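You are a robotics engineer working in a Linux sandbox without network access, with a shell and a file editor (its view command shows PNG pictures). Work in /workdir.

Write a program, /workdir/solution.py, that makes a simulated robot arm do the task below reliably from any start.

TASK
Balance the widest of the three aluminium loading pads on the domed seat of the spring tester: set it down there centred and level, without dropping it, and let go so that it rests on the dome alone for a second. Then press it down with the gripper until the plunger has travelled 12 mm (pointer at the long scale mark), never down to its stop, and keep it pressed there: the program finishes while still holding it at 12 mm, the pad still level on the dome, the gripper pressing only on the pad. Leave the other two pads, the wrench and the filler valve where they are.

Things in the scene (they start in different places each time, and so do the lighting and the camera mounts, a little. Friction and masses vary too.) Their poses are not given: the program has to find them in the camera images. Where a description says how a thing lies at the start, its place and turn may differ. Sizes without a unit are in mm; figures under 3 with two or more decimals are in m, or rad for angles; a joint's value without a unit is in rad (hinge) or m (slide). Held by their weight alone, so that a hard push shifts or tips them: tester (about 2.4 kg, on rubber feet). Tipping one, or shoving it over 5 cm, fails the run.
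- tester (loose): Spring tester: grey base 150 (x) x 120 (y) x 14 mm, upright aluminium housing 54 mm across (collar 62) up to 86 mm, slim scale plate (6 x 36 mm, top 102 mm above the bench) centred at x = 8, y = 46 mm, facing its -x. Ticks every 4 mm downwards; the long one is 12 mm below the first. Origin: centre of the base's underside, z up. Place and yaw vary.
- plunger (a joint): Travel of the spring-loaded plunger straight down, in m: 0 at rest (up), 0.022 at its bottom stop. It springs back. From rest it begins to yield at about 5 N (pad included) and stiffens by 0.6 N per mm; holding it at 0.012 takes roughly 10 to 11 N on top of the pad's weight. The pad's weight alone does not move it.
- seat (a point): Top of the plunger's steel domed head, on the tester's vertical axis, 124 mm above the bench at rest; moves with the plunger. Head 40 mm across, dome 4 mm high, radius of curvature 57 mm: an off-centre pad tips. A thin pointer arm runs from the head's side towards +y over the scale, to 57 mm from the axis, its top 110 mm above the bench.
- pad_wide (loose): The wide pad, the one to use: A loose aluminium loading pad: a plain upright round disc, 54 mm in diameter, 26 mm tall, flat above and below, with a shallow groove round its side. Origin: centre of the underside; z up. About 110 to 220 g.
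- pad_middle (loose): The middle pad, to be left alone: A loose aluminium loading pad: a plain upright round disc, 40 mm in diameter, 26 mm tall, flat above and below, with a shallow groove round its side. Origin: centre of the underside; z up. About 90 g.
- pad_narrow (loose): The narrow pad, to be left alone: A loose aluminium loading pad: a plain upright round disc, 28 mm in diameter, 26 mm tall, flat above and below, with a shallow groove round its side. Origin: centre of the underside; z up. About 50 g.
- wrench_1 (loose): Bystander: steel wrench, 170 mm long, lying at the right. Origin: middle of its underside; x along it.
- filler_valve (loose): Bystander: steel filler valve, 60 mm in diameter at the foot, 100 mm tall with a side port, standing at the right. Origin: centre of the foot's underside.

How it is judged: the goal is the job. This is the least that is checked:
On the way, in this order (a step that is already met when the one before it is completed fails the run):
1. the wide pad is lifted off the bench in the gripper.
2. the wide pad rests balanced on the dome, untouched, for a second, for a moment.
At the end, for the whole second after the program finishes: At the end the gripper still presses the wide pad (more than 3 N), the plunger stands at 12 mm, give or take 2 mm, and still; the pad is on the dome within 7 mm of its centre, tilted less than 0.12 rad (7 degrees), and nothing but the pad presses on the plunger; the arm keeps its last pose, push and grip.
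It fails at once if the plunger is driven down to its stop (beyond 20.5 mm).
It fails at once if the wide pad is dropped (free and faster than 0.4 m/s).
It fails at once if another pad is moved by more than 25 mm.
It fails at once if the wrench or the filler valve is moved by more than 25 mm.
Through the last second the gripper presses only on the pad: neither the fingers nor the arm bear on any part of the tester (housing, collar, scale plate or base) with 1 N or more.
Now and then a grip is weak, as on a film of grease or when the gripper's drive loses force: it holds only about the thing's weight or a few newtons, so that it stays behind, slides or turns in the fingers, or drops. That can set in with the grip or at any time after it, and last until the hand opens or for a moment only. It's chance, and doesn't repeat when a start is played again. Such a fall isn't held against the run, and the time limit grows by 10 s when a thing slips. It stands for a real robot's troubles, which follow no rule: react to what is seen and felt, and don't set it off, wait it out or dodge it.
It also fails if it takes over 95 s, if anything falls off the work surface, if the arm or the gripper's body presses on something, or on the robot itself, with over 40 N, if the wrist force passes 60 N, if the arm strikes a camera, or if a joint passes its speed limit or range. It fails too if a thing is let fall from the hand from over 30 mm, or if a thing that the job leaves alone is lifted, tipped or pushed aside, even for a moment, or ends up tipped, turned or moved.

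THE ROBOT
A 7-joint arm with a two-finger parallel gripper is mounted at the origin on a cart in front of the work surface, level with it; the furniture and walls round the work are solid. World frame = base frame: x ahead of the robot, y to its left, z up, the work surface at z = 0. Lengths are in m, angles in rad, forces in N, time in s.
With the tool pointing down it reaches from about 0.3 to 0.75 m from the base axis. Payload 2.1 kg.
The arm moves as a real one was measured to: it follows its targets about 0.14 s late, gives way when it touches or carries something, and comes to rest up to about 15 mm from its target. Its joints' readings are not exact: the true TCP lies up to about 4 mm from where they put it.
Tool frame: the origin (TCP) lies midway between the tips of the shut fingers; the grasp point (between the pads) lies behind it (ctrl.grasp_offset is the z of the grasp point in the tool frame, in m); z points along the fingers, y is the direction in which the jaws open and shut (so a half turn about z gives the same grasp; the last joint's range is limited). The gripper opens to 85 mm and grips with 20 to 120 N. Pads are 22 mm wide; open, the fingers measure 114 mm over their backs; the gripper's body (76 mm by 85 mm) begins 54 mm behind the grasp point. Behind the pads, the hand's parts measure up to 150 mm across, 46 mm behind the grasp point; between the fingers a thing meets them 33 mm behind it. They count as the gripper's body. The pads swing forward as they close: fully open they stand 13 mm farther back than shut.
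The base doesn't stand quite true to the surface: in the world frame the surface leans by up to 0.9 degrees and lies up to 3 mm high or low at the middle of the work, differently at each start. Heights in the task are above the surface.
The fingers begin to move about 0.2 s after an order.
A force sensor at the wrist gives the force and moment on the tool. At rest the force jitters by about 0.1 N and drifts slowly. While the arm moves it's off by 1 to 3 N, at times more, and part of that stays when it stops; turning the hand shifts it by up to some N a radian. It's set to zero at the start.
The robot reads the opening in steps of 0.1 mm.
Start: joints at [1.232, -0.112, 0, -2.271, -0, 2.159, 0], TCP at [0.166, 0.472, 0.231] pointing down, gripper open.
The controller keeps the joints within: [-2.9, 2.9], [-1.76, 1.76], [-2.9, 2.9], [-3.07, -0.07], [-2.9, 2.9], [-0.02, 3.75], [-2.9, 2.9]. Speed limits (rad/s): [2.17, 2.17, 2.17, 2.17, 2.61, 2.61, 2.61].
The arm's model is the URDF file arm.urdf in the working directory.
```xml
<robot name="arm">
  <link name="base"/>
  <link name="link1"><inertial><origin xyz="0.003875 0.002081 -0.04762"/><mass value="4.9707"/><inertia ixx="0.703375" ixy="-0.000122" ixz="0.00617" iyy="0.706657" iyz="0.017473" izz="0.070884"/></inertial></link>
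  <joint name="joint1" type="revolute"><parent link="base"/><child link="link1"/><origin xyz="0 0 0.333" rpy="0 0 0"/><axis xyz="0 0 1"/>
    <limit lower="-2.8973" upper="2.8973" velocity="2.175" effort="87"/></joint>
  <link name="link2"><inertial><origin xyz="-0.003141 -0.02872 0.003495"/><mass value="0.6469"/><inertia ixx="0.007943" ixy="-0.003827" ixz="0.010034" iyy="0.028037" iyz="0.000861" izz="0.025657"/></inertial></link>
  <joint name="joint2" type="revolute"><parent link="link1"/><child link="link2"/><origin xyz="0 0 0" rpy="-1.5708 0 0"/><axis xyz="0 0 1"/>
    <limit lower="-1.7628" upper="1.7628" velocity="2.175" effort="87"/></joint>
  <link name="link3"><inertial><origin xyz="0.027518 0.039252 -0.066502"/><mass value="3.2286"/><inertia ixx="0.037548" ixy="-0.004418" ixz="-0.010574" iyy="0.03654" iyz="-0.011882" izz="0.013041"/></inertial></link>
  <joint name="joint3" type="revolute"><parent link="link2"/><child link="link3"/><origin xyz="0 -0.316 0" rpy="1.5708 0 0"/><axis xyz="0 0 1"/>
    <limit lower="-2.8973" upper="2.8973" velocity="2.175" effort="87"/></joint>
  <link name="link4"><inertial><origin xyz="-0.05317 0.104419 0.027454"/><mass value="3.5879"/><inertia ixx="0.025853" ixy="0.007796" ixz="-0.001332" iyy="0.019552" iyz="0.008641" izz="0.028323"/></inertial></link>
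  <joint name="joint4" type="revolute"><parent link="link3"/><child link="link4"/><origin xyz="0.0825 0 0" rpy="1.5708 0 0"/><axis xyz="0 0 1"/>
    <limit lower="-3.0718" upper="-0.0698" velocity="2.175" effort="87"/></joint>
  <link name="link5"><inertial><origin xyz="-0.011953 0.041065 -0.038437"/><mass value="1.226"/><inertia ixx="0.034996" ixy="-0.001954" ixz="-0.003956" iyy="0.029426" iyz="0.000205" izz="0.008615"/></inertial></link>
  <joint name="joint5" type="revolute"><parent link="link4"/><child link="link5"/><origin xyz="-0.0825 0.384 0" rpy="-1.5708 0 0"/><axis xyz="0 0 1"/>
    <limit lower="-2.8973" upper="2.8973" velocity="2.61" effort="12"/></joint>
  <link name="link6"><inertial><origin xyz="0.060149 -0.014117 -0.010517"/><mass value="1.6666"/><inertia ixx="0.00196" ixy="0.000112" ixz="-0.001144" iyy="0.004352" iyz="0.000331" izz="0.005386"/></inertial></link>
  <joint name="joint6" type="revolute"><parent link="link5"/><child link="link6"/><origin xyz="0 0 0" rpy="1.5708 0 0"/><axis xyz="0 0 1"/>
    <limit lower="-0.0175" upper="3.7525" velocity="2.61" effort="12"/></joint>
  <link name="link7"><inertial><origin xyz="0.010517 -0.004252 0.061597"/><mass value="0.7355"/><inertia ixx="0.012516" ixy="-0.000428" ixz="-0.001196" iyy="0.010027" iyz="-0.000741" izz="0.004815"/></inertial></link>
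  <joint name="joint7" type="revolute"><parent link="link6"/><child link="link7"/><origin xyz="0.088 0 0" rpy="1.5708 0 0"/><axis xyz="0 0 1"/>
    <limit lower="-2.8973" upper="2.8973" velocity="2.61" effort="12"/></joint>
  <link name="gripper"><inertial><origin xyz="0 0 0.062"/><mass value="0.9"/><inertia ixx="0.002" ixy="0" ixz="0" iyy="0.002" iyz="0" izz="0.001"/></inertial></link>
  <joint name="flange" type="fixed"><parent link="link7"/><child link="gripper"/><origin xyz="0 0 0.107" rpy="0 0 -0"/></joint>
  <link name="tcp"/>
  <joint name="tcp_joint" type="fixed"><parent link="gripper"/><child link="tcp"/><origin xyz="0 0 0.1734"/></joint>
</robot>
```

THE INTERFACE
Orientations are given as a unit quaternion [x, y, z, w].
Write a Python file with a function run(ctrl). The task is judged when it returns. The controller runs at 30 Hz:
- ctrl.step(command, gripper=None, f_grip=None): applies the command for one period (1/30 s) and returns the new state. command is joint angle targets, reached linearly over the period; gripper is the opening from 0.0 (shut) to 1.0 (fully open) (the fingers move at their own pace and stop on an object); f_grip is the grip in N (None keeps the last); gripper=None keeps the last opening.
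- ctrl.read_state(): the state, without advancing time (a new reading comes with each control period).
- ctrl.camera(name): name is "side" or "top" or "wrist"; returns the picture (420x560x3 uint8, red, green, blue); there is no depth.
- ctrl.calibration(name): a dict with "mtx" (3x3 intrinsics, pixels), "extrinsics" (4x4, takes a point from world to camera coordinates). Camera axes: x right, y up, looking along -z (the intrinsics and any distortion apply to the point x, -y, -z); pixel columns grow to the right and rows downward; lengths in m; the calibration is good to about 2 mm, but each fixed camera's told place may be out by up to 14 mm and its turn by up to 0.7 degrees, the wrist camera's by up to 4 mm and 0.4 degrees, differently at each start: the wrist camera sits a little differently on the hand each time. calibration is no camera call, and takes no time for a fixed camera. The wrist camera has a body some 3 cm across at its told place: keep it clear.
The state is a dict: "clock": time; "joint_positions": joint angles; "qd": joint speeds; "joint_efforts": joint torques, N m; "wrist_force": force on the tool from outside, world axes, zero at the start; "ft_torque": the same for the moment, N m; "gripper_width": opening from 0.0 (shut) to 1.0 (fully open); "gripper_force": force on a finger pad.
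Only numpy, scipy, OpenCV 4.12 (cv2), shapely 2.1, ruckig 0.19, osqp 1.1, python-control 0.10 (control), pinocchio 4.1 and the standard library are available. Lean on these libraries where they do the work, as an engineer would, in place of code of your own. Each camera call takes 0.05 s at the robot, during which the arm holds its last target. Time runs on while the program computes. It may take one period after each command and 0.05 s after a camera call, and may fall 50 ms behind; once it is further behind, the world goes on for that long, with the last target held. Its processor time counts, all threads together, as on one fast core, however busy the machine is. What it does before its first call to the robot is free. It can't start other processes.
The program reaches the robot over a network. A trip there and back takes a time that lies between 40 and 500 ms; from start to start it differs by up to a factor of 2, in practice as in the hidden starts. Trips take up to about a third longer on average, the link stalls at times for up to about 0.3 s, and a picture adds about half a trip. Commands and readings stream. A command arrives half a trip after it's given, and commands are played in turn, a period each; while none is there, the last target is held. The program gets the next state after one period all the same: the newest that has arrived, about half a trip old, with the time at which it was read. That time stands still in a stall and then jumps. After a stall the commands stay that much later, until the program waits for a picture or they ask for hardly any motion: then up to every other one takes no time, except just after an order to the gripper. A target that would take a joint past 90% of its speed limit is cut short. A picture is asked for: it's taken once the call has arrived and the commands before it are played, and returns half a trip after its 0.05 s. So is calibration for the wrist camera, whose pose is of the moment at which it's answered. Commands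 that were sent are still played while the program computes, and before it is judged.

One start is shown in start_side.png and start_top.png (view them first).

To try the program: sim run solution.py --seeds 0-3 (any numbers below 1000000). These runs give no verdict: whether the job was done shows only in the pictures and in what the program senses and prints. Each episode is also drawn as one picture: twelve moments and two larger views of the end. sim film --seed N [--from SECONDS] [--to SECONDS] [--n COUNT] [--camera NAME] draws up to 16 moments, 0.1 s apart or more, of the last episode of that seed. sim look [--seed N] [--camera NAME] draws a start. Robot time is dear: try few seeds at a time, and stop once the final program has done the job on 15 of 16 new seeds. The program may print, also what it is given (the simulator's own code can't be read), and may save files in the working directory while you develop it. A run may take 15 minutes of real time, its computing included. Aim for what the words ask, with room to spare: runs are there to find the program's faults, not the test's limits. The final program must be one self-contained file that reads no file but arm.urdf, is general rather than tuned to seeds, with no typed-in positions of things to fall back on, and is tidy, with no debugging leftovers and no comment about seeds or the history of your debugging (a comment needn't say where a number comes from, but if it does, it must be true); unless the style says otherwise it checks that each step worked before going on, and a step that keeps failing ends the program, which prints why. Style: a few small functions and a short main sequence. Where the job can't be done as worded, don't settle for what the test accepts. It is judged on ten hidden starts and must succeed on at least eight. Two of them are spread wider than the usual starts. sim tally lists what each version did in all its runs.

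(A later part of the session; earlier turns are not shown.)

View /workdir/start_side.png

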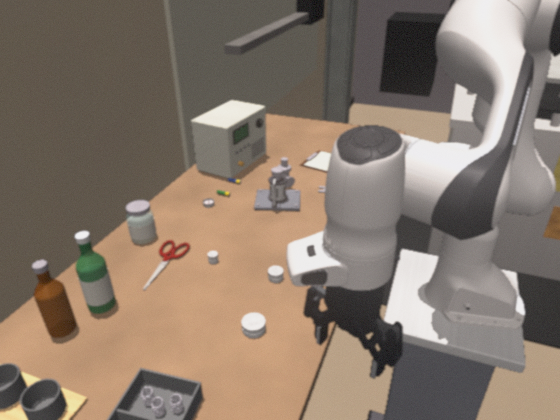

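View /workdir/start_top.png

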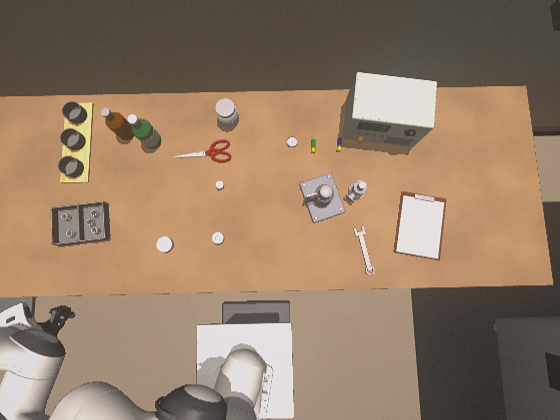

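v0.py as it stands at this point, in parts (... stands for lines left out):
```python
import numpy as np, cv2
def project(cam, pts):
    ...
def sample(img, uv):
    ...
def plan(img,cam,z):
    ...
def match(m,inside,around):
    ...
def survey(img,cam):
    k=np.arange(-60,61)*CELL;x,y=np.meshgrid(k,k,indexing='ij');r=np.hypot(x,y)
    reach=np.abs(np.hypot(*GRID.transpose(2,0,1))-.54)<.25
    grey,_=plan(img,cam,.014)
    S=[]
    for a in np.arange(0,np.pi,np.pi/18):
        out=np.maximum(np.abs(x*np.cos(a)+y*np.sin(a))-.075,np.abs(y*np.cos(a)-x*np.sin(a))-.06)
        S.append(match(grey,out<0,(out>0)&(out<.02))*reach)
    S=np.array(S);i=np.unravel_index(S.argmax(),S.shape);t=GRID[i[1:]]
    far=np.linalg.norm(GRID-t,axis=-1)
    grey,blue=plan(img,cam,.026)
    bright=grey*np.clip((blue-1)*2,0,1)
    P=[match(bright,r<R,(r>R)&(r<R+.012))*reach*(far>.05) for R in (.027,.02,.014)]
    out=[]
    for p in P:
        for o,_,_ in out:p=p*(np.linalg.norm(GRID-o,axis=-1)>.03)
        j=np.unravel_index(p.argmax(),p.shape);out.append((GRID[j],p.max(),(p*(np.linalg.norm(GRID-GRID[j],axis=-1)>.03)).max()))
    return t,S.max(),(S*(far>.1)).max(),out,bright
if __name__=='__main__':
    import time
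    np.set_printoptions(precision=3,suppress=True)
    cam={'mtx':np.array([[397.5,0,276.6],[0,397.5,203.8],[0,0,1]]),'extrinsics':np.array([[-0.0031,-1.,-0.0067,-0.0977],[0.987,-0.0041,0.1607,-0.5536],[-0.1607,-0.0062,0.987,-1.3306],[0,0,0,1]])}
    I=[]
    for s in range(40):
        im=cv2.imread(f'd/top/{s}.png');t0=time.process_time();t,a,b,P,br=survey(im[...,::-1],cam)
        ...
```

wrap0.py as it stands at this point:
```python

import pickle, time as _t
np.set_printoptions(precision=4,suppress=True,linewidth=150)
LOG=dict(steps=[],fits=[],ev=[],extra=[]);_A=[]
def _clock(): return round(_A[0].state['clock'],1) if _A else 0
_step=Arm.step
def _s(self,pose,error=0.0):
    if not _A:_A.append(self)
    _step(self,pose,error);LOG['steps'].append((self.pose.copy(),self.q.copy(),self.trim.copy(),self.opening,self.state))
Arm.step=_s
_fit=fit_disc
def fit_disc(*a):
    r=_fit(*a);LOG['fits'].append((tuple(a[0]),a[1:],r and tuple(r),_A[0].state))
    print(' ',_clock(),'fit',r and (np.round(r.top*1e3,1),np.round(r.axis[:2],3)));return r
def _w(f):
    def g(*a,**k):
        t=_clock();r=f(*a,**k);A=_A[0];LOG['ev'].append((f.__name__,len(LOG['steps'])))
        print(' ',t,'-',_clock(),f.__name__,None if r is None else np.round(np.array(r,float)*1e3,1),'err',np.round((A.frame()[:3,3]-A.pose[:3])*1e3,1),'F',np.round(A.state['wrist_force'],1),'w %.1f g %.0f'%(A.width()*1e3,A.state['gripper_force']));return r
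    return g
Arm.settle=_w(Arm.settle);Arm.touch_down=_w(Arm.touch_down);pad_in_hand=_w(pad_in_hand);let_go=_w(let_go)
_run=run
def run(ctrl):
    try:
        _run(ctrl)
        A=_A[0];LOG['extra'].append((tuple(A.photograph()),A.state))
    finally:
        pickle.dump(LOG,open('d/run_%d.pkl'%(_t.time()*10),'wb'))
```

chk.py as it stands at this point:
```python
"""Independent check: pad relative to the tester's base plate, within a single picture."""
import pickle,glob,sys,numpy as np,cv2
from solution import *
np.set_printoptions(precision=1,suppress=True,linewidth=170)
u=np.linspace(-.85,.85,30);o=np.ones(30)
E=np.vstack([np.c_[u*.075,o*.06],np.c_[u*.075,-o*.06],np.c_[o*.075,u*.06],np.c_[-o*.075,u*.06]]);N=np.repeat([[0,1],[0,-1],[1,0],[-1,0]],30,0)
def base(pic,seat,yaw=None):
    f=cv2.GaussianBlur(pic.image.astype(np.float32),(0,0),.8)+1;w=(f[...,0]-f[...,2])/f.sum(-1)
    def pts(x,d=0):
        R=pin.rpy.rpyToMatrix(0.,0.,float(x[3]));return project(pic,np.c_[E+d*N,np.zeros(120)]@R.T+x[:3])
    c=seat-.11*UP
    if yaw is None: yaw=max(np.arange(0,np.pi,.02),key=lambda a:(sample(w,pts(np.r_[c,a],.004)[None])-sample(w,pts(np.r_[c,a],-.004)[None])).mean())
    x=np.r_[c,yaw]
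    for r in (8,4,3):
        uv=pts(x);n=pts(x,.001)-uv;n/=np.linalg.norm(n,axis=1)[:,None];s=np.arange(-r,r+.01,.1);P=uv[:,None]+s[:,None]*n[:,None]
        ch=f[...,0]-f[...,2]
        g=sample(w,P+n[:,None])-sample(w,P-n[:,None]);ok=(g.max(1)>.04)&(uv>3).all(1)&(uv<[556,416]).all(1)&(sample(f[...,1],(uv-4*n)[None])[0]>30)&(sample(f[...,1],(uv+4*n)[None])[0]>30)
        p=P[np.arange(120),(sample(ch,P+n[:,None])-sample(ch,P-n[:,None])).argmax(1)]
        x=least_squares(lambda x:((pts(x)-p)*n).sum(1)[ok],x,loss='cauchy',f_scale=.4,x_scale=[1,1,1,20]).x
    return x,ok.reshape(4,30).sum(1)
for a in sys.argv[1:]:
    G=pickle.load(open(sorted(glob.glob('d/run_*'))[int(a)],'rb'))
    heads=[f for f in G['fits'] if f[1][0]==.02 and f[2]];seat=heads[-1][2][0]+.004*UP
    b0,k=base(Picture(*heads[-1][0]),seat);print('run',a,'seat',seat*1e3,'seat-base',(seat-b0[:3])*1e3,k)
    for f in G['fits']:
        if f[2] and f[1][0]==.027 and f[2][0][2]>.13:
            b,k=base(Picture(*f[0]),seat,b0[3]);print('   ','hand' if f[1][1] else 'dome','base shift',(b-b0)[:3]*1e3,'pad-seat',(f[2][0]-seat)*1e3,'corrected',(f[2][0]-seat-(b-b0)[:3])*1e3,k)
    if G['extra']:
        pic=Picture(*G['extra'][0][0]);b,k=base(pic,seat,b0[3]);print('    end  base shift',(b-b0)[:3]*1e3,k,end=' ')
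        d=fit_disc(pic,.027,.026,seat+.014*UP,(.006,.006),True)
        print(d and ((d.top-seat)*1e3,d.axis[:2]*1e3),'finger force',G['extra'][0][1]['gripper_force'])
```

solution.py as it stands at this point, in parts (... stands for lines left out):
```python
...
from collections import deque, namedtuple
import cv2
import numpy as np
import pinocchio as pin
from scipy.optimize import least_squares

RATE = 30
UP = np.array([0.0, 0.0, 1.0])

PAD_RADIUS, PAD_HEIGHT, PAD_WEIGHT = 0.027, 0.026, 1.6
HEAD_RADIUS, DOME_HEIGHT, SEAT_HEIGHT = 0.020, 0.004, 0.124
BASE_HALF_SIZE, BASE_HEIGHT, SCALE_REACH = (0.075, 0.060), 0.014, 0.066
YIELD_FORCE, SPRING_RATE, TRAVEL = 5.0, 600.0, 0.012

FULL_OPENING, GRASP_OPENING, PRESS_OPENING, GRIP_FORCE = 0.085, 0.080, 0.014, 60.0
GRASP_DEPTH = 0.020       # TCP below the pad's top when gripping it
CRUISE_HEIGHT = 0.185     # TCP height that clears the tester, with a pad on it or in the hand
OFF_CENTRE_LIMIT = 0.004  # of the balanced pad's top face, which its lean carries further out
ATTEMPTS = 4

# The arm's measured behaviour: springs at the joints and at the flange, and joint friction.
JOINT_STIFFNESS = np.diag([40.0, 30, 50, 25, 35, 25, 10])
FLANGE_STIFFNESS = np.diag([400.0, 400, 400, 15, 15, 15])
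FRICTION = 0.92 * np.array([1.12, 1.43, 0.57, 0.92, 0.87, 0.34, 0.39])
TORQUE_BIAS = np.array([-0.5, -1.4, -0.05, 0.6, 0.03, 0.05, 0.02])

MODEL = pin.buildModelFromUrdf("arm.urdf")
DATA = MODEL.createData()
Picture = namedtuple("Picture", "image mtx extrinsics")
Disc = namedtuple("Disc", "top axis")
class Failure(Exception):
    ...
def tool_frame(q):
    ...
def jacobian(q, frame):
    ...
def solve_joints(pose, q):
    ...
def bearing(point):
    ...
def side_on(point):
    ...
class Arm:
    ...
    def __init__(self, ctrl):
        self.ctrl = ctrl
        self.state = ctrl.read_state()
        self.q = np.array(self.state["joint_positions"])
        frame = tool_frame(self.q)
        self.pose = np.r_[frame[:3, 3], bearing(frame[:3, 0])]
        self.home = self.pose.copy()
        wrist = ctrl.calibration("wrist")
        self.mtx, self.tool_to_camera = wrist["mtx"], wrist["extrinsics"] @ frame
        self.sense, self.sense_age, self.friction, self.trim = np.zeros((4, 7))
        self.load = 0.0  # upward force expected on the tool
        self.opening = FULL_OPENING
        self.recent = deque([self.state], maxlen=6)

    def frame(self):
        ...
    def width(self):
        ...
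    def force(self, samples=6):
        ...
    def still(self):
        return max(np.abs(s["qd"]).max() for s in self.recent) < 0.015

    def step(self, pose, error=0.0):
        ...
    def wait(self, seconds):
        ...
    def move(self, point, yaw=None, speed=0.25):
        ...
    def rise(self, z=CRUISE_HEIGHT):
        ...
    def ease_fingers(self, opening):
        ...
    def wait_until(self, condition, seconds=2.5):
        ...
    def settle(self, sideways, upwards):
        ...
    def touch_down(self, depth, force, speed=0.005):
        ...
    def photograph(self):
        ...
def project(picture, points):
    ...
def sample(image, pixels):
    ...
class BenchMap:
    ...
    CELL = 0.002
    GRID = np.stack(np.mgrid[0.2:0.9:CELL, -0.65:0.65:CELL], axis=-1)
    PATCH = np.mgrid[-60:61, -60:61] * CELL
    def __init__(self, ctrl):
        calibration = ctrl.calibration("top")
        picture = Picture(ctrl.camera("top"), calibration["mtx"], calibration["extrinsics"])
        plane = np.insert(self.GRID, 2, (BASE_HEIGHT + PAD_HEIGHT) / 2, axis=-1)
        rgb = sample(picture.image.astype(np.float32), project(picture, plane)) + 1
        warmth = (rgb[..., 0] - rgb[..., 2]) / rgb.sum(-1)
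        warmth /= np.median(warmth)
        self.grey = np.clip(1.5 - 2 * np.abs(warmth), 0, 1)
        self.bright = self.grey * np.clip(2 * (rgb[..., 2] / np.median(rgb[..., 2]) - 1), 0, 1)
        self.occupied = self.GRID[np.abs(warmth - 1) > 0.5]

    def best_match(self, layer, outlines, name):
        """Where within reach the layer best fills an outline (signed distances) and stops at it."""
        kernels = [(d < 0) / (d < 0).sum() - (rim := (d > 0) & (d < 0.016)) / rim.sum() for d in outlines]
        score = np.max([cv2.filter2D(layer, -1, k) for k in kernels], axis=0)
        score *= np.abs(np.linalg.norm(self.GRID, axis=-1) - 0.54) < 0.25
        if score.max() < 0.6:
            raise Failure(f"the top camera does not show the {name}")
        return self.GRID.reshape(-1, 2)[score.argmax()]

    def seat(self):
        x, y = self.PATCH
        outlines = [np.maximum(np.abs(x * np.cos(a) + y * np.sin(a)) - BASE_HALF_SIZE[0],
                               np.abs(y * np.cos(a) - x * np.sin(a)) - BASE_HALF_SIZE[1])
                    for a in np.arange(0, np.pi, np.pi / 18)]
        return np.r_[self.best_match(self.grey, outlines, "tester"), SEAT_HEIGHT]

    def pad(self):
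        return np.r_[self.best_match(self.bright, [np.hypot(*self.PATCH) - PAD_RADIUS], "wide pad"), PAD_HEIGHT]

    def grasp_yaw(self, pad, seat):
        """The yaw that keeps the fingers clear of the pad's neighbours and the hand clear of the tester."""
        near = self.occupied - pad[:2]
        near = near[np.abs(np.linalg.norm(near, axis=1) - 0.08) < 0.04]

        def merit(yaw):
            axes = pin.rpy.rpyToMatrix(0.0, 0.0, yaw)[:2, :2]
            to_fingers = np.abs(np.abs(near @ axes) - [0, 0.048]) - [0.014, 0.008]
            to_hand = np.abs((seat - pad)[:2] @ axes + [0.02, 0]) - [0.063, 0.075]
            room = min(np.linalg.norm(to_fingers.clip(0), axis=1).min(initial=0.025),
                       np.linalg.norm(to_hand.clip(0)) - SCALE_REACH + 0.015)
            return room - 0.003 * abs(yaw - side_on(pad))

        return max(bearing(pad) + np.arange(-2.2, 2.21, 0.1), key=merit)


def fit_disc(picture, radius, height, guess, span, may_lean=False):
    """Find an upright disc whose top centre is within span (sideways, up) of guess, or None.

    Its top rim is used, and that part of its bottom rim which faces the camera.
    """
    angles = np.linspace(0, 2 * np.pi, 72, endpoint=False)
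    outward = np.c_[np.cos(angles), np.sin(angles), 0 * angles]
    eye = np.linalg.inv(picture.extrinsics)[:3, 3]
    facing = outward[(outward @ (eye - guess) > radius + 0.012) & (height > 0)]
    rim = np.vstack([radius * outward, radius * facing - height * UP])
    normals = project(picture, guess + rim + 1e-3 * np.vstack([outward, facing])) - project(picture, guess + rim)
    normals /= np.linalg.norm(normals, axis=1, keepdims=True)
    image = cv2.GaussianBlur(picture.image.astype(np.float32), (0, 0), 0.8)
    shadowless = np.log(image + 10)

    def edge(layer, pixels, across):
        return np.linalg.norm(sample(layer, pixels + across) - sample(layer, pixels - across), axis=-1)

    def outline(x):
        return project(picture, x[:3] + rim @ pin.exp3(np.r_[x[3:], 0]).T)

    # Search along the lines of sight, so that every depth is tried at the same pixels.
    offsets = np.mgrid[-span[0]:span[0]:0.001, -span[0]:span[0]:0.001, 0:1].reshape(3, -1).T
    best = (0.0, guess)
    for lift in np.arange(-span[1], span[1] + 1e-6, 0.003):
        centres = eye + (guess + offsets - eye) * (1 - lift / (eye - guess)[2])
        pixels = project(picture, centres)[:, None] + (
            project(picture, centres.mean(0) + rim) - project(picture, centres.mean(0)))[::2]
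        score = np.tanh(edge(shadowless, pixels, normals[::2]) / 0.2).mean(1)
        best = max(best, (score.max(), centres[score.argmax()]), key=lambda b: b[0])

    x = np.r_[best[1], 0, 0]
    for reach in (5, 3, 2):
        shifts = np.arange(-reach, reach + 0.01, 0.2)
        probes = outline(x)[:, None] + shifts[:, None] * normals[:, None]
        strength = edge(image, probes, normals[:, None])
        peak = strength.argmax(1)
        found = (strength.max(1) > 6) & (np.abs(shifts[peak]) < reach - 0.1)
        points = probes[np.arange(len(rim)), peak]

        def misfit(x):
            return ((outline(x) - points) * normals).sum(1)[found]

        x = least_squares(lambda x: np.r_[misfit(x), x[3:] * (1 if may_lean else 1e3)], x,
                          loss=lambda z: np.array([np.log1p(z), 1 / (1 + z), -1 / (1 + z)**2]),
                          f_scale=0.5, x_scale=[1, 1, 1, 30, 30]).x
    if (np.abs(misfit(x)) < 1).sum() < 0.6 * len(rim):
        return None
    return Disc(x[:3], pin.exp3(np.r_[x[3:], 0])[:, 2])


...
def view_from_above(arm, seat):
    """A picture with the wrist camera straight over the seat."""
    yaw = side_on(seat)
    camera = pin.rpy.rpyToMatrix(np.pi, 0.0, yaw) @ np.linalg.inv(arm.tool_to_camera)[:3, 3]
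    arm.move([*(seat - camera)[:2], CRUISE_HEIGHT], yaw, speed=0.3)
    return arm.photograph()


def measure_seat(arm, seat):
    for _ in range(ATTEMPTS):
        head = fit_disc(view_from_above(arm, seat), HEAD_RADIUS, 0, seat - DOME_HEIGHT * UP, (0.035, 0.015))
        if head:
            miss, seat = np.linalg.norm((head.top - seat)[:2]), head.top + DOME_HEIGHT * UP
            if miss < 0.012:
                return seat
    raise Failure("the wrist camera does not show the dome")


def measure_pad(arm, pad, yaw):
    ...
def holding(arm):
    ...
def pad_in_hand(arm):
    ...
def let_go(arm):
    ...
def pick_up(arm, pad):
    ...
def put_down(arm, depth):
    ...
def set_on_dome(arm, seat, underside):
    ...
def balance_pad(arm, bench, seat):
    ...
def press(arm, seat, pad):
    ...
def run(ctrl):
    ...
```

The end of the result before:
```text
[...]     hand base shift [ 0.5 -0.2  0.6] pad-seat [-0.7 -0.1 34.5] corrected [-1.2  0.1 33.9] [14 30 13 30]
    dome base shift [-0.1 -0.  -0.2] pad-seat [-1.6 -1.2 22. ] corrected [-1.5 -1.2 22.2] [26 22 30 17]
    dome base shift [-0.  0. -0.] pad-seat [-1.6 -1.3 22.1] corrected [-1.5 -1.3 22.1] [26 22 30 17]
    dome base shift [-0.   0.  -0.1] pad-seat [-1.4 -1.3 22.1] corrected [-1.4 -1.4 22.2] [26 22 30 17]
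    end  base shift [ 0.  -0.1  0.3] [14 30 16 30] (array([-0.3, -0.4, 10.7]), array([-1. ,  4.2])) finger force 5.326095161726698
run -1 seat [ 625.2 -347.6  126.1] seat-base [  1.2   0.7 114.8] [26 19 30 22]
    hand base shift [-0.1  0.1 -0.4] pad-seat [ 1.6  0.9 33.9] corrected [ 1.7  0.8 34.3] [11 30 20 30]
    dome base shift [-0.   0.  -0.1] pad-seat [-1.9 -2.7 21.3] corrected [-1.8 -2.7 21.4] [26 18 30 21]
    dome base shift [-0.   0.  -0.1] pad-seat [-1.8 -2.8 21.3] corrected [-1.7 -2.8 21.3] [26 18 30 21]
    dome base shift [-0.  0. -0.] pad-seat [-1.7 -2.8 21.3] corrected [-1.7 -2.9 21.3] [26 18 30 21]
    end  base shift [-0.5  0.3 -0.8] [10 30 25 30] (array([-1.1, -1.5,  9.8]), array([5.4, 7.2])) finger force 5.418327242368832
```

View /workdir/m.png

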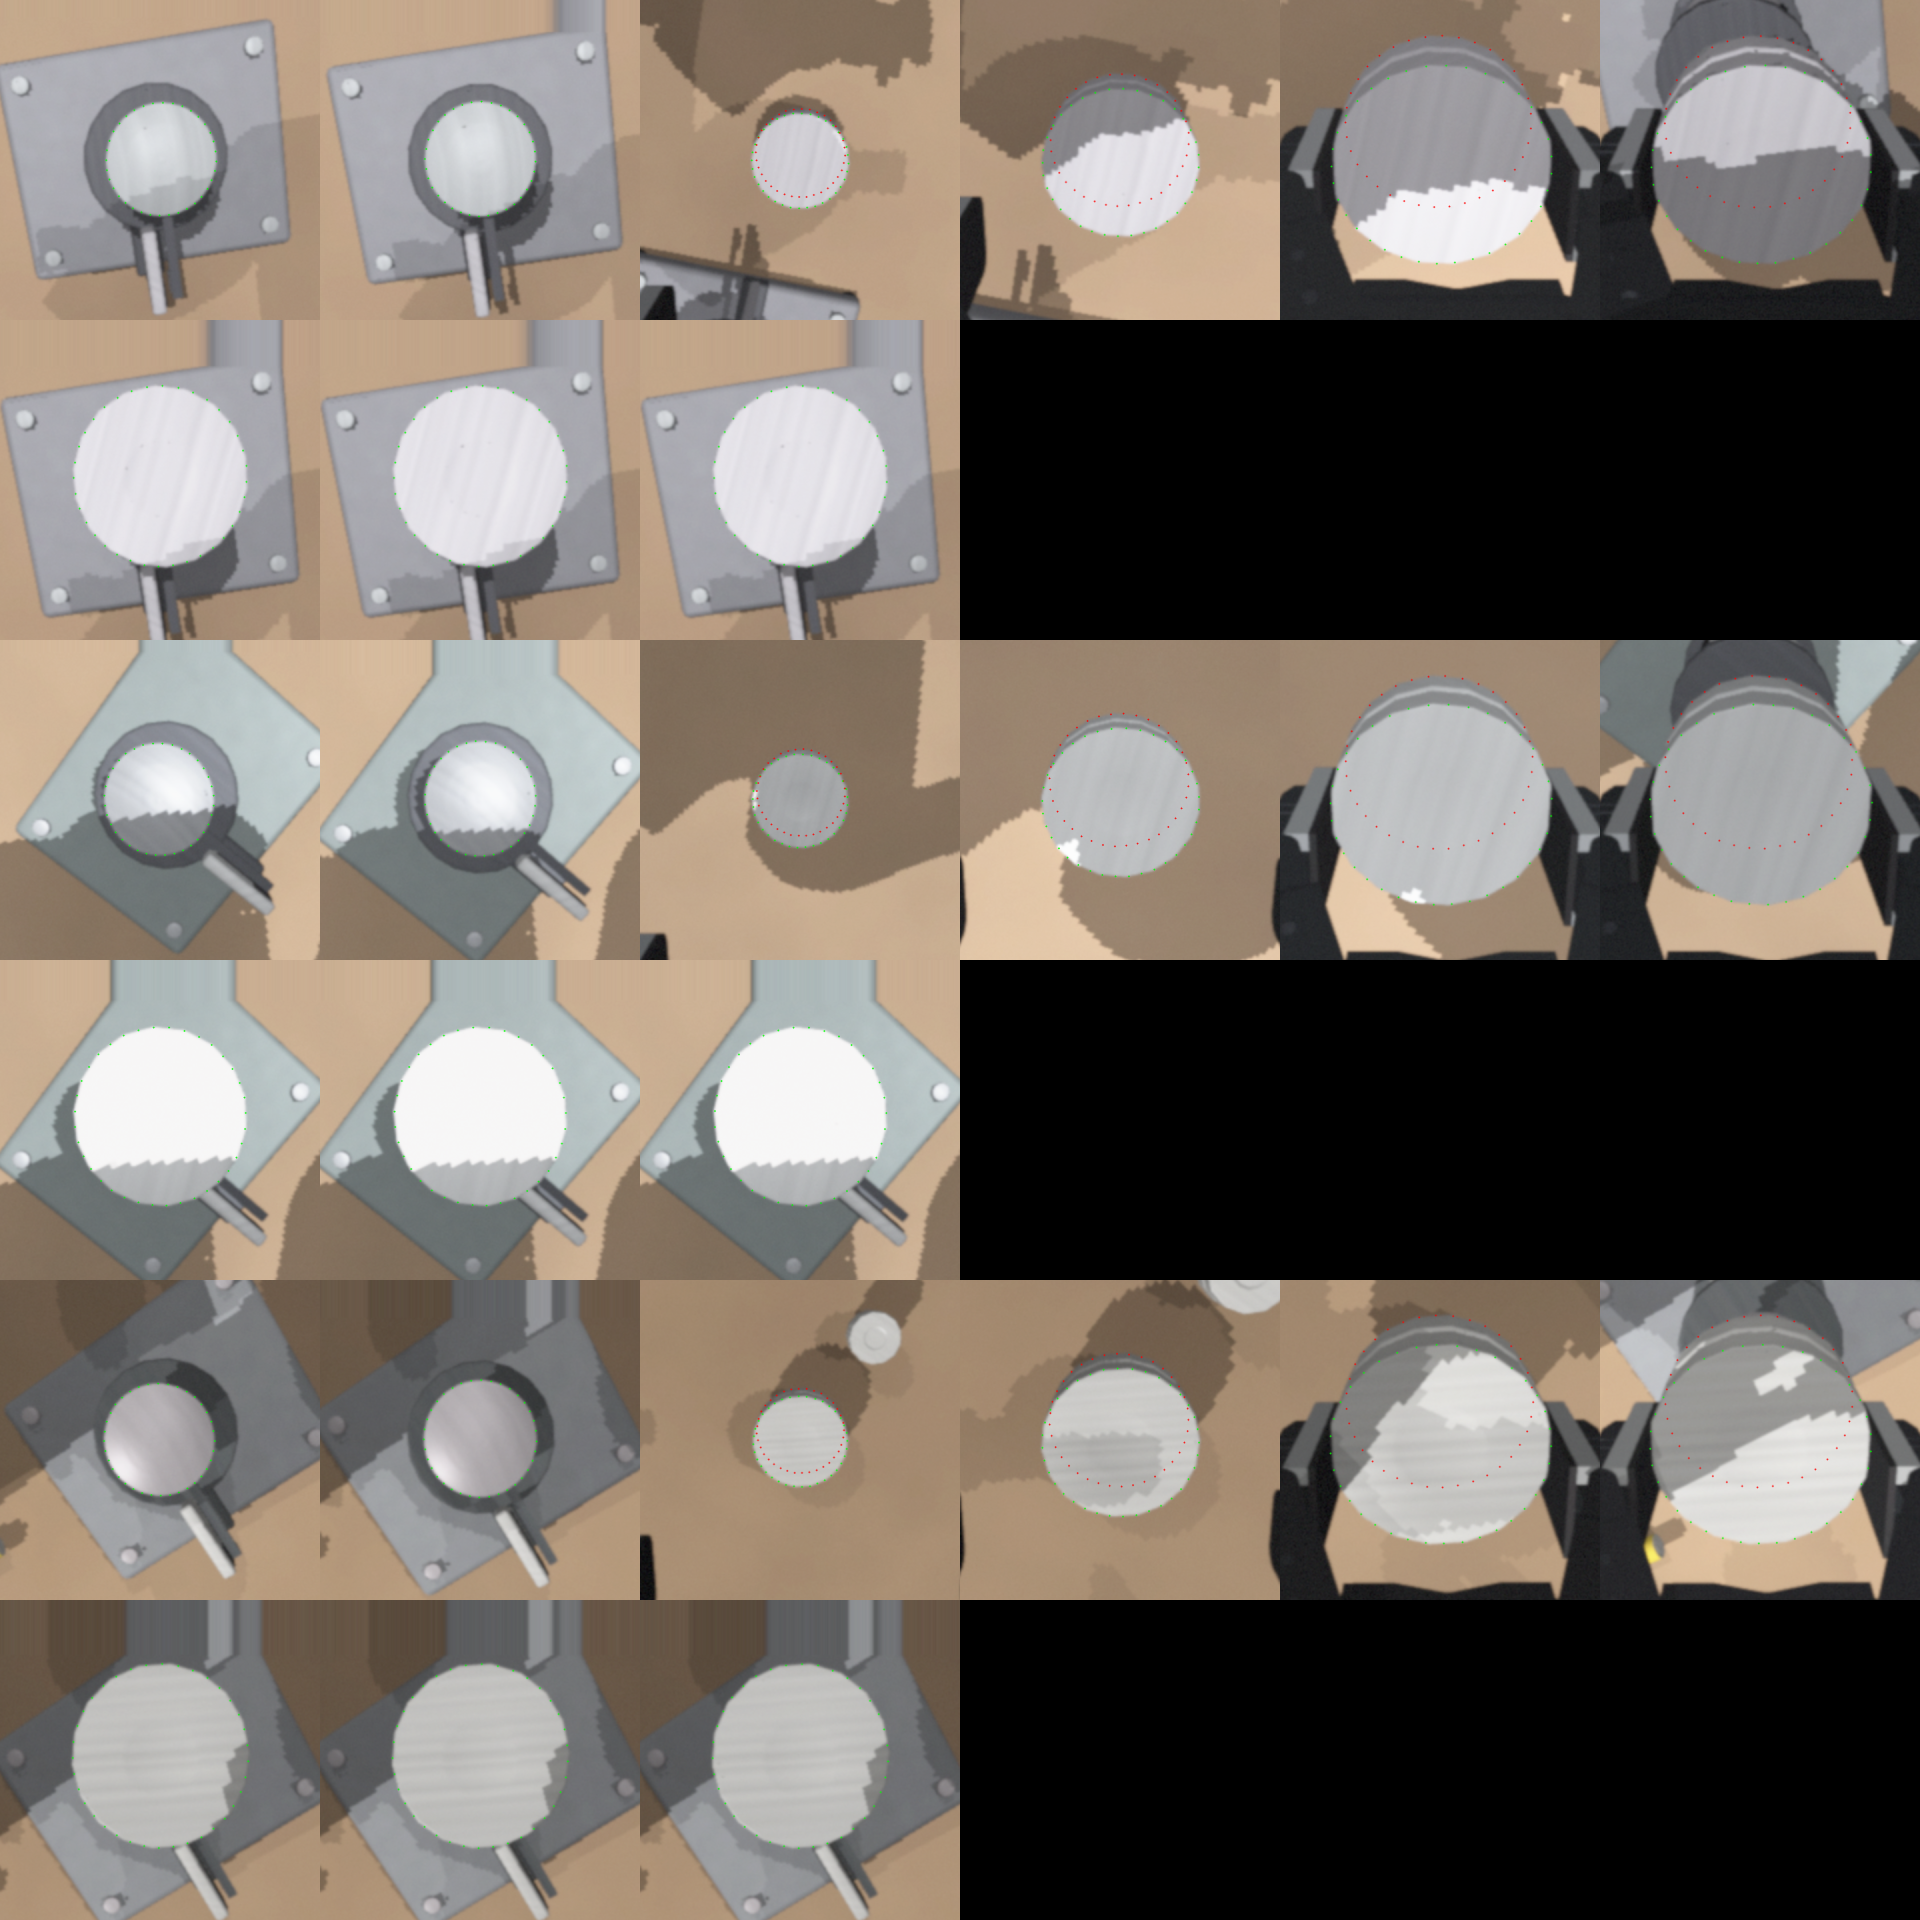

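```bash
cd /workdir; cat > a7.py <<'E'
import pickle,glob,numpy as np,cv2
from solution import *
np.set_printoptions(precision=1,suppress=True,linewidth=170)
I=[]
for f in sorted(glob.glob('d/run_*'))[-4:]:
  G=pickle.load(open(f,'rb'));seat=[x for x in G['fits'] if x[1][0]==.02][-1][2][0]+.004*UP
  for R in (.027,.0266,.0264):
    o=[]
    for pic,a,r,s in G['fits']:
      if a[0]==.027:
        d=fit_disc(Picture(*pic),R,a[1],r[0],(.005,.009),*a[4:]);o.append(d.top if d.top[2]<.1 else d.top-seat)
    print(R,'far-near',(o[0]-o[1])*1e3,'hand',o[3]*1e3,'dome',o[4]*1e3)
  I.append(cv2.resize(G['extra'][0][0][0][170:420,170:420,::-1],None,fx=2,fy=2))
cv2.imwrite('m.png',(255*(np.hstack(I)/255.)**.7).astype('uint8'))
E
python3 a7.py
```

View /workdir/m.png

```text
0.027 far-near [-0.2 -0.1 -0.9] hand [-0.5 -2.  34.3] dome [-0.4 -2.9 22. ]
0.0266 far-near [-0.1 -0.2  0.8] hand [-0.8 -2.9 36.1] dome [-0.4 -2.8 24.6]
0.0264 far-near [ 0.  -0.2  1.4] hand [-0.9 -3.3 37. ] dome [-0.4 -2.8 25.9]
0.027 far-near [-0.   1.1 -1.7] hand [-5.7 -0.4 36.2] dome [-2.  -3.1 21.4]
0.0266 far-near [ 0.1  1.  -0. ] hand [-5.7 -1.3 37.8] dome [-1.9 -3.  24. ]
0.0264 far-near [0.1 0.9 0.9] hand [-5.7 -1.7 38.6] dome [-1.9 -3.  25.4]
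0.027 far-near [-0.2  0.9 -2.3] hand [-0.7 -0.1 34.5] dome [-1.6 -1.2 22. ]
0.0266 far-near [-0.3  0.8 -0.3] hand [-1.  -1.  36.2] dome [-1.6 -1.2 24.8]
0.0264 far-near [-0.4  0.8  0.5] hand [-1.2 -1.4 37.1] dome [-1.6 -1.2 26.1]
0.027 far-near [-0.   0.1 -2.5] hand [ 1.6  0.9 33.9] dome [-1.9 -2.7 21.3]
0.0266 far-near [-0.2  0.1 -0.8] hand [ 1.2  0.1 35.6] dome [-1.8 -2.6 24. ]
0.0264 far-near [-0.4 -0.   0.3] hand [ 1.  -0.3 36.5] dome [-1.8 -2.6 25.3]
```

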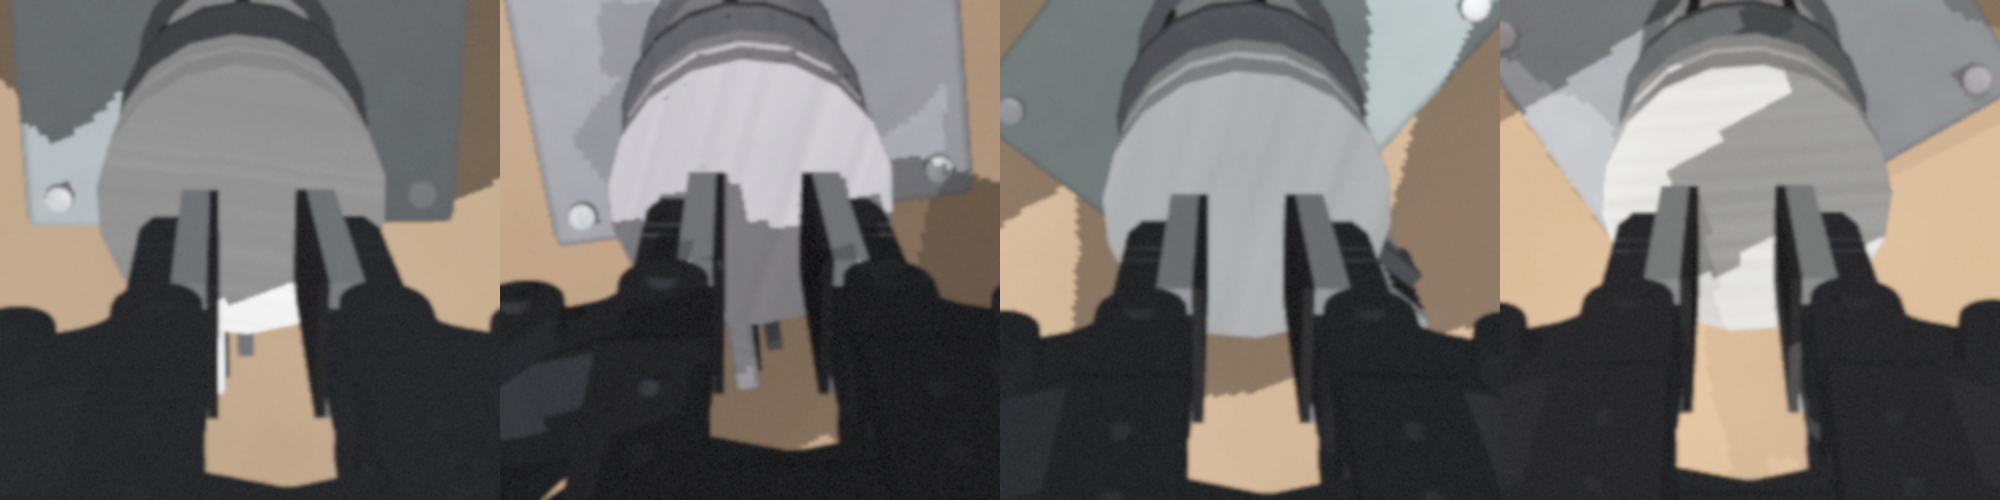

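```bash
cd /workdir; python3 - <<'E'
s=open('solution.py').read()
def R(a,b):
    global s
    assert s.count(a)==1,a
    s=s.replace(a,b)
R('''HEAD_RADIUS, DOME''','''PAD_RIM = 0.0264  # the pad's radius as it measures in the wrist camera's pictures
HEAD_RADIUS, DOME''')
R('''OFF_CENTRE_LIMIT = 0.004  # of the balanced pad's top face, which its lean carries further out
''','''OFF_CENTRE_LIMIT = 0.004  # of the balanced pad's top face, which its lean carries further out
SLIDE_LIMIT, LEAN_LIMIT = 0.006, 0.15  # of the pad in the fingers
''')
R('''        return max(np.abs(s["qd"]).max() for s in self.recent) < 0.015
''','''        drift = np.ptp([s["joint_positions"] for s in self.recent], axis=0).max()
        return drift < 8e-4 and np.abs(self.state["qd"]).max() < 0.015
''')
a=s.index('    def best_match');b=s.index('def fit_disc')
s=s[:a].rstrip('\n')+'''
        x, y = self.PATCH
        bases = [np.maximum(np.abs(x * np.cos(a) + y * np.sin(a)) - BASE_HALF_SIZE[0],
                            np.abs(y * np.cos(a) - x * np.sin(a)) - BASE_HALF_SIZE[1])
                 for a in np.arange(0, np.pi, np.pi / 18)]
        self.tester = self.best_match(grey, bases, "tester")
        self.pad = self.best_match(bright, [np.hypot(x, y) - PAD_RADIUS], "wide pad")

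    def best_match(self, layer, outlines, name):
        """Where within reach the layer best fills an outline (signed distances) and stops at it."""
        masks = [(d < 0, (d > 0) & (d < 0.016)) for d in outlines]
        score = np.max([cv2.filter2D(layer, -1, inside / inside.sum() - around / around.sum())
                        for inside, around in masks], axis=0)
        score *= np.abs(np.linalg.norm(self.GRID, axis=-1) - 0.54) < 0.25
        if score.max() < 0.6:
            raise Failure(f"the top camera does not show the {name}")
        return self.GRID.reshape(-1, 2)[score.argmax()]

    def grasp_merit(self, yaw):
        """The room round the fingers and between hand and tester, less a little for turning far."""
        axes = pin.rpy.rpyToMatrix(0.0, 0.0, yaw)[:2, :2]
        near = self.occupied - self.pad
        near = near[np.abs(np.linalg.norm(near, axis=1) - 0.08) < 0.04]
        to_fingers = np.abs(np.abs(near @ axes) - FINGER_CENTRE) - FINGER_HALF_SIZE
        to_hand = np.abs((self.tester - self.pad) @ axes - HAND_CENTRE) - HAND_HALF_SIZE
        room = min(np.linalg.norm(to_fingers.clip(0), axis=1).min(initial=0.025),
                   np.linalg.norm(to_hand.clip(0)) - SCALE_REACH + 0.015)
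        return room - 0.003 * abs(yaw - side_on(self.pad))

    def grasp(self, seat):
        """The pad's top centre, placed relative to the measured seat, and the best yaw to grip it."""
        yaw = max(bearing(self.pad) + np.arange(-2.2, 2.21, 0.1), key=self.grasp_merit)
        return np.r_[self.pad - self.tester + seat[:2], PAD_HEIGHT], yaw


'''+s[b:]
R('self.grey = np','grey = np');R('self.bright = self.grey','bright = grey')
R('''GRASP_DEPTH = ''','''FINGER_CENTRE, FINGER_HALF_SIZE = (0.0, 0.048), (0.014, 0.008)  # footprints in the tool frame
HAND_CENTRE, HAND_HALF_SIZE = (-0.02, 0.0), (0.063, 0.075)      # with the wrist camera
GRASP_DEPTH = ''')
a=s.index('def measure_seat')
s=s[:a]+'''def measure_seat(arm, bench):
    seat = np.r_[bench.tester, SEAT_HEIGHT]
    for _ in range(ATTEMPTS):
        head = fit_disc(view_from_above(arm, seat), HEAD_RADIUS, 0, seat - DOME_HEIGHT * UP, (0.045, 0.015))
        if head:
            miss, seat = np.linalg.norm((head.top - seat)[:2]), head.top + DOME_HEIGHT * UP
            if miss < 0.02:
                return seat
    raise Failure("the wrist camera does not show the dome")


def measure_pad(arm, pad, yaw):
    """Close in on the pad from above; returns its top centre, or None if it is not there."""
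    arm.move([*pad[:2], CRUISE_HEIGHT], yaw)
    disc = fit_disc(arm.photograph(), PAD_RIM, PAD_HEIGHT, pad, (0.035, 0.015))
    if disc and disc.top[2] < SEAT_HEIGHT:
        arm.move(disc.top + 0.04 * UP, speed=0.12)
        disc = fit_disc(arm.photograph(), PAD_RIM, PAD_HEIGHT, disc.top, (0.008, 0.009))
    return disc and disc.top


def holding(arm):
    return abs(arm.width() - 2 * PAD_RADIUS) < 0.006


def pad_in_hand(arm):
    """From the TCP to the middle of the held pad's underside, or None unless it is held level."""
    picture = arm.photograph()
    tcp = arm.frame()[:3, 3]
    if not holding(arm):
        return None
    disc = fit_disc(picture, PAD_RIM, PAD_HEIGHT, tcp + GRASP_DEPTH * UP, (0.012, 0.015), may_lean=True)
    if not disc or np.arccos(disc.axis[2]) > LEAN_LIMIT:
        return None
    return disc.top - PAD_HEIGHT * disc.axis - tcp


def pick_up(arm, pad):
    """Grip the pad and lift it a little; tells whether it came along without slipping."""
    arm.move(pad - GRASP_DEPTH * UP, speed=0.05)
    if not arm.settle(0.003, 0.003):
        return False
    arm.ease_fingers(2 * PAD_RADIUS - 0.006)
    arm.opening = 0.0
    arm.wait_until(lambda: min(s["gripper_force"] for s in arm.recent) > 1 or arm.width() < PAD_RADIUS)
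    arm.load = -PAD_WEIGHT
    arm.rise(arm.pose[2] + 0.018)
    underside = pad_in_hand(arm)
    return underside is not None and underside[2] > GRASP_DEPTH - PAD_HEIGHT - SLIDE_LIMIT


def put_down(arm):
    """Lower the pad, if it is still held, until it is carried from below; let go and back away."""
    if holding(arm):
        height = arm.touch_down(0.022, 1.0)
        if height is not None:
            arm.pose[2] = height
            arm.wait(0.3)
    arm.load = 0.0
    arm.ease_fingers(GRASP_OPENING)
    if not arm.wait_until(lambda: arm.width() > 2 * PAD_RADIUS + 0.008):
        raise Failure("the hand does not open")
    arm.rise()


def carry_to_dome(arm, seat):
    """Bring the pad to just above the dome and centre it; tells whether it is still held well."""
    resting = seat + (PAD_HEIGHT - GRASP_DEPTH) * UP
    arm.rise(resting[2] + 0.03)
    arm.move(resting + 0.03 * UP, side_on(seat))
    arm.move(resting + 0.008 * UP, speed=0.04)
    arm.wait_until(arm.still)
    underside = pad_in_hand(arm)
    if underside is None:
        return False
    arm.move(seat - underside + 0.006 * UP)
    arm.settle(0.0008, 0.002)
    return True


def carry_back(arm, spot, yaw):
    """Return a pad that has turned in the fingers to just above its place on the bench."""
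    arm.rise()
    arm.move([*spot[:2], CRUISE_HEIGHT], yaw)
    arm.move(spot - (GRASP_DEPTH - 0.014) * UP, speed=0.1)
    arm.wait_until(arm.still)


def pad_on_dome(arm, seat):
    disc = fit_disc(view_from_above(arm, seat), PAD_RIM, 0, seat + PAD_HEIGHT * UP, (0.015, 0.009))
    return disc and disc.top


def balance_pad(arm, bench, seat):
    """Get the wide pad to rest centred on the dome, starting again from wherever a try leaves it."""
    spot, yaw = bench.grasp(seat)
    pad = spot
    for _ in range(ATTEMPTS):
        if pad is None:
            arm.rise()
            arm.move(arm.home[:3], arm.home[3], speed=0.35)
            spot, yaw = BenchMap(arm.ctrl).grasp(seat)
            pad = spot
        pad = measure_pad(arm, pad, yaw if pad[2] < SEAT_HEIGHT else side_on(seat))
        if pad is None:
            print("the pad is not where it was last seen")
        elif not pick_up(arm, pad):
            print("the grip did not hold")
            put_down(arm)
        elif not carry_to_dome(arm, seat) and holding(arm):
            print("the pad turned in the fingers")
            carry_back(arm, spot, yaw)
            put_down(arm)
            pad = spot
        else:
            put_down(arm)
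            pad = pad_on_dome(arm, seat)
            if pad is not None and np.linalg.norm((pad - seat)[:2]) < OFF_CENTRE_LIMIT:
                return
            print("the pad is not on the dome" if pad is None else "the pad is off centre")
    raise Failure("could not balance the pad on the dome")


def press(arm, seat):
    """Push on the pad's top with the fingertips, over the dome's axis, until the travel is reached."""
    arm.opening = PRESS_OPENING
    arm.move([*seat[:2], CRUISE_HEIGHT])
    arm.move(seat + (PAD_HEIGHT + 0.008) * UP, speed=0.04)
    arm.settle(0.0012, 0.003)
    free = arm.force()
    contact = arm.touch_down(0.022, 1.8)
    if contact is None:
        raise Failure("the fingertips did not find the pad")
    for travel in np.linspace(0, TRAVEL, 2 * RATE):
        arm.load = YIELD_FORCE - PAD_WEIGHT + SPRING_RATE * travel
        arm.step(np.r_[arm.pose[:2], contact - travel, arm.pose[3]])
    arm.wait(1.0)
    arm.settle(0.004, 0.0004)
    arm.wait(1.0)
    travel, push = contact - arm.frame()[2, 3], arm.force() - free
    report = f"{travel * 1e3:.1f} mm of travel with {push:.1f} N"
    if abs(travel - TRAVEL) > 0.0015 or abs(push - arm.load) > 2.5:
        raise Failure(f"the press ended at {report}")
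    print(f"holding {report}")


def run(ctrl):
    arm = Arm(ctrl)
    try:
        bench = BenchMap(ctrl)
        seat = measure_seat(arm, bench)
        balance_pad(arm, bench, seat)
        press(arm, seat)
    except Failure as failure:
        print(f"stopped: {failure}")
'''
R('self.opening = FULL_OPENING','self.opening = GRASP_OPENING')
open('solution.py','w').write(s)
E
sed 's/;let_go=_w(let_go)/;put_down=_w(put_down)/' wrap0.py > wrap.py
sed -i 's/==\.027/>.025/; s/fit_disc(pic,.027/fit_disc(pic,PAD_RIM/; s/(.006,.006),True)/(.006,.006))/' chk.py
sed -i "s/^        pickle.dump.*/        pickle.dump(LOG,open('d\/run_%d.pkl'%(_t.time()*10),'wb'))/" wrap.py
cat > yaws.py <<'E'
from solution import *
import time
cam={'mtx':np.array([[397.5,0,276.6],[0,397.5,203.8],[0,0,1]]),'extrinsics':np.array([[-0.0031,-1.,-0.0067,-0.0977],[0.987,-0.0041,0.1607,-0.5536],[-0.1607,-0.0062,0.987,-1.3306],[0,0,0,1]])}
class C:
    def calibration(s,n):return cam
    def camera(s,n):return im[...,::-1]
I=[]
for s in range(40):
    im=cv2.imread(f'd/top/{s}.png');b=BenchMap(C());p,y=b.grasp(np.r_[b.tester,0]);pic=Picture(im,cam['mtx'],cam['extrinsics'])
    print(s,'%.2f %.0f'%(y-bearing(p),1e3*(b.grasp_merit(y)+.003*abs(y-side_on(p)))),end=' | ')
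    v=cv2.resize(im,None,fx=3,fy=3);R=pin.rpy.rpyToMatrix(0.,0.,y)
    for c,h in (((0,.048),FINGER_HALF_SIZE),((0,-.048),FINGER_HALF_SIZE),(HAND_CENTRE,HAND_HALF_SIZE)):
        P=np.array([[c[0]+a*h[0],c[1]+e*h[1],0] for a,e in((1,1),(1,-1),(-1,-1),(-1,1))])@R.T+p
        cv2.polylines(v,[(project(pic,P)*3+1).astype(np.int32)],True,(0,255,0))
    I.append(cv2.getRectSubPix(v,(240,240),tuple(project(pic,p)*3)))
cv2.imwrite('m.png',np.vstack([np.hstack(I[i:i+8]) for i in range(0,40,8)]))
E
python3 yaws.py
```

View /workdir/m.png

```text
0 0.40 25 | 1 1.00 25 | 2 1.60 25 | 3 1.60 25 | 4 1.60 25 | 5 1.10 25 | 6 1.60 25 | 7 1.60 25 | 8 1.00 25 | 9 1.60 25 | 10 1.00 25 | 11 1.40 25 | 12 1.60 25 | 13 1.60 25 | 14 1.60 25 | 15 -1.20 25 | 16 1.60 25 | 17 1.60 25 | 18 1.60 25 | 19 1.00 25 | 20 1.60 25 | 21 1.60 25 | 22 1.60 25 | 23 1.60 25 | 24 -1.50 25 | 25 0.50 25 | 26 1.60 25 | 27 -1.40 25 | 28 1.60 25 | 29 1.60 25 | 30 1.60 25 | 31 1.60 25 | 32 -2.10 25 | 33 1.60 25 | 34 1.60 25 | 35 1.50 24 | 36 1.60 25 | 37 1.80 25 | 38 1.60 25 | 39 1.60 25 |
```

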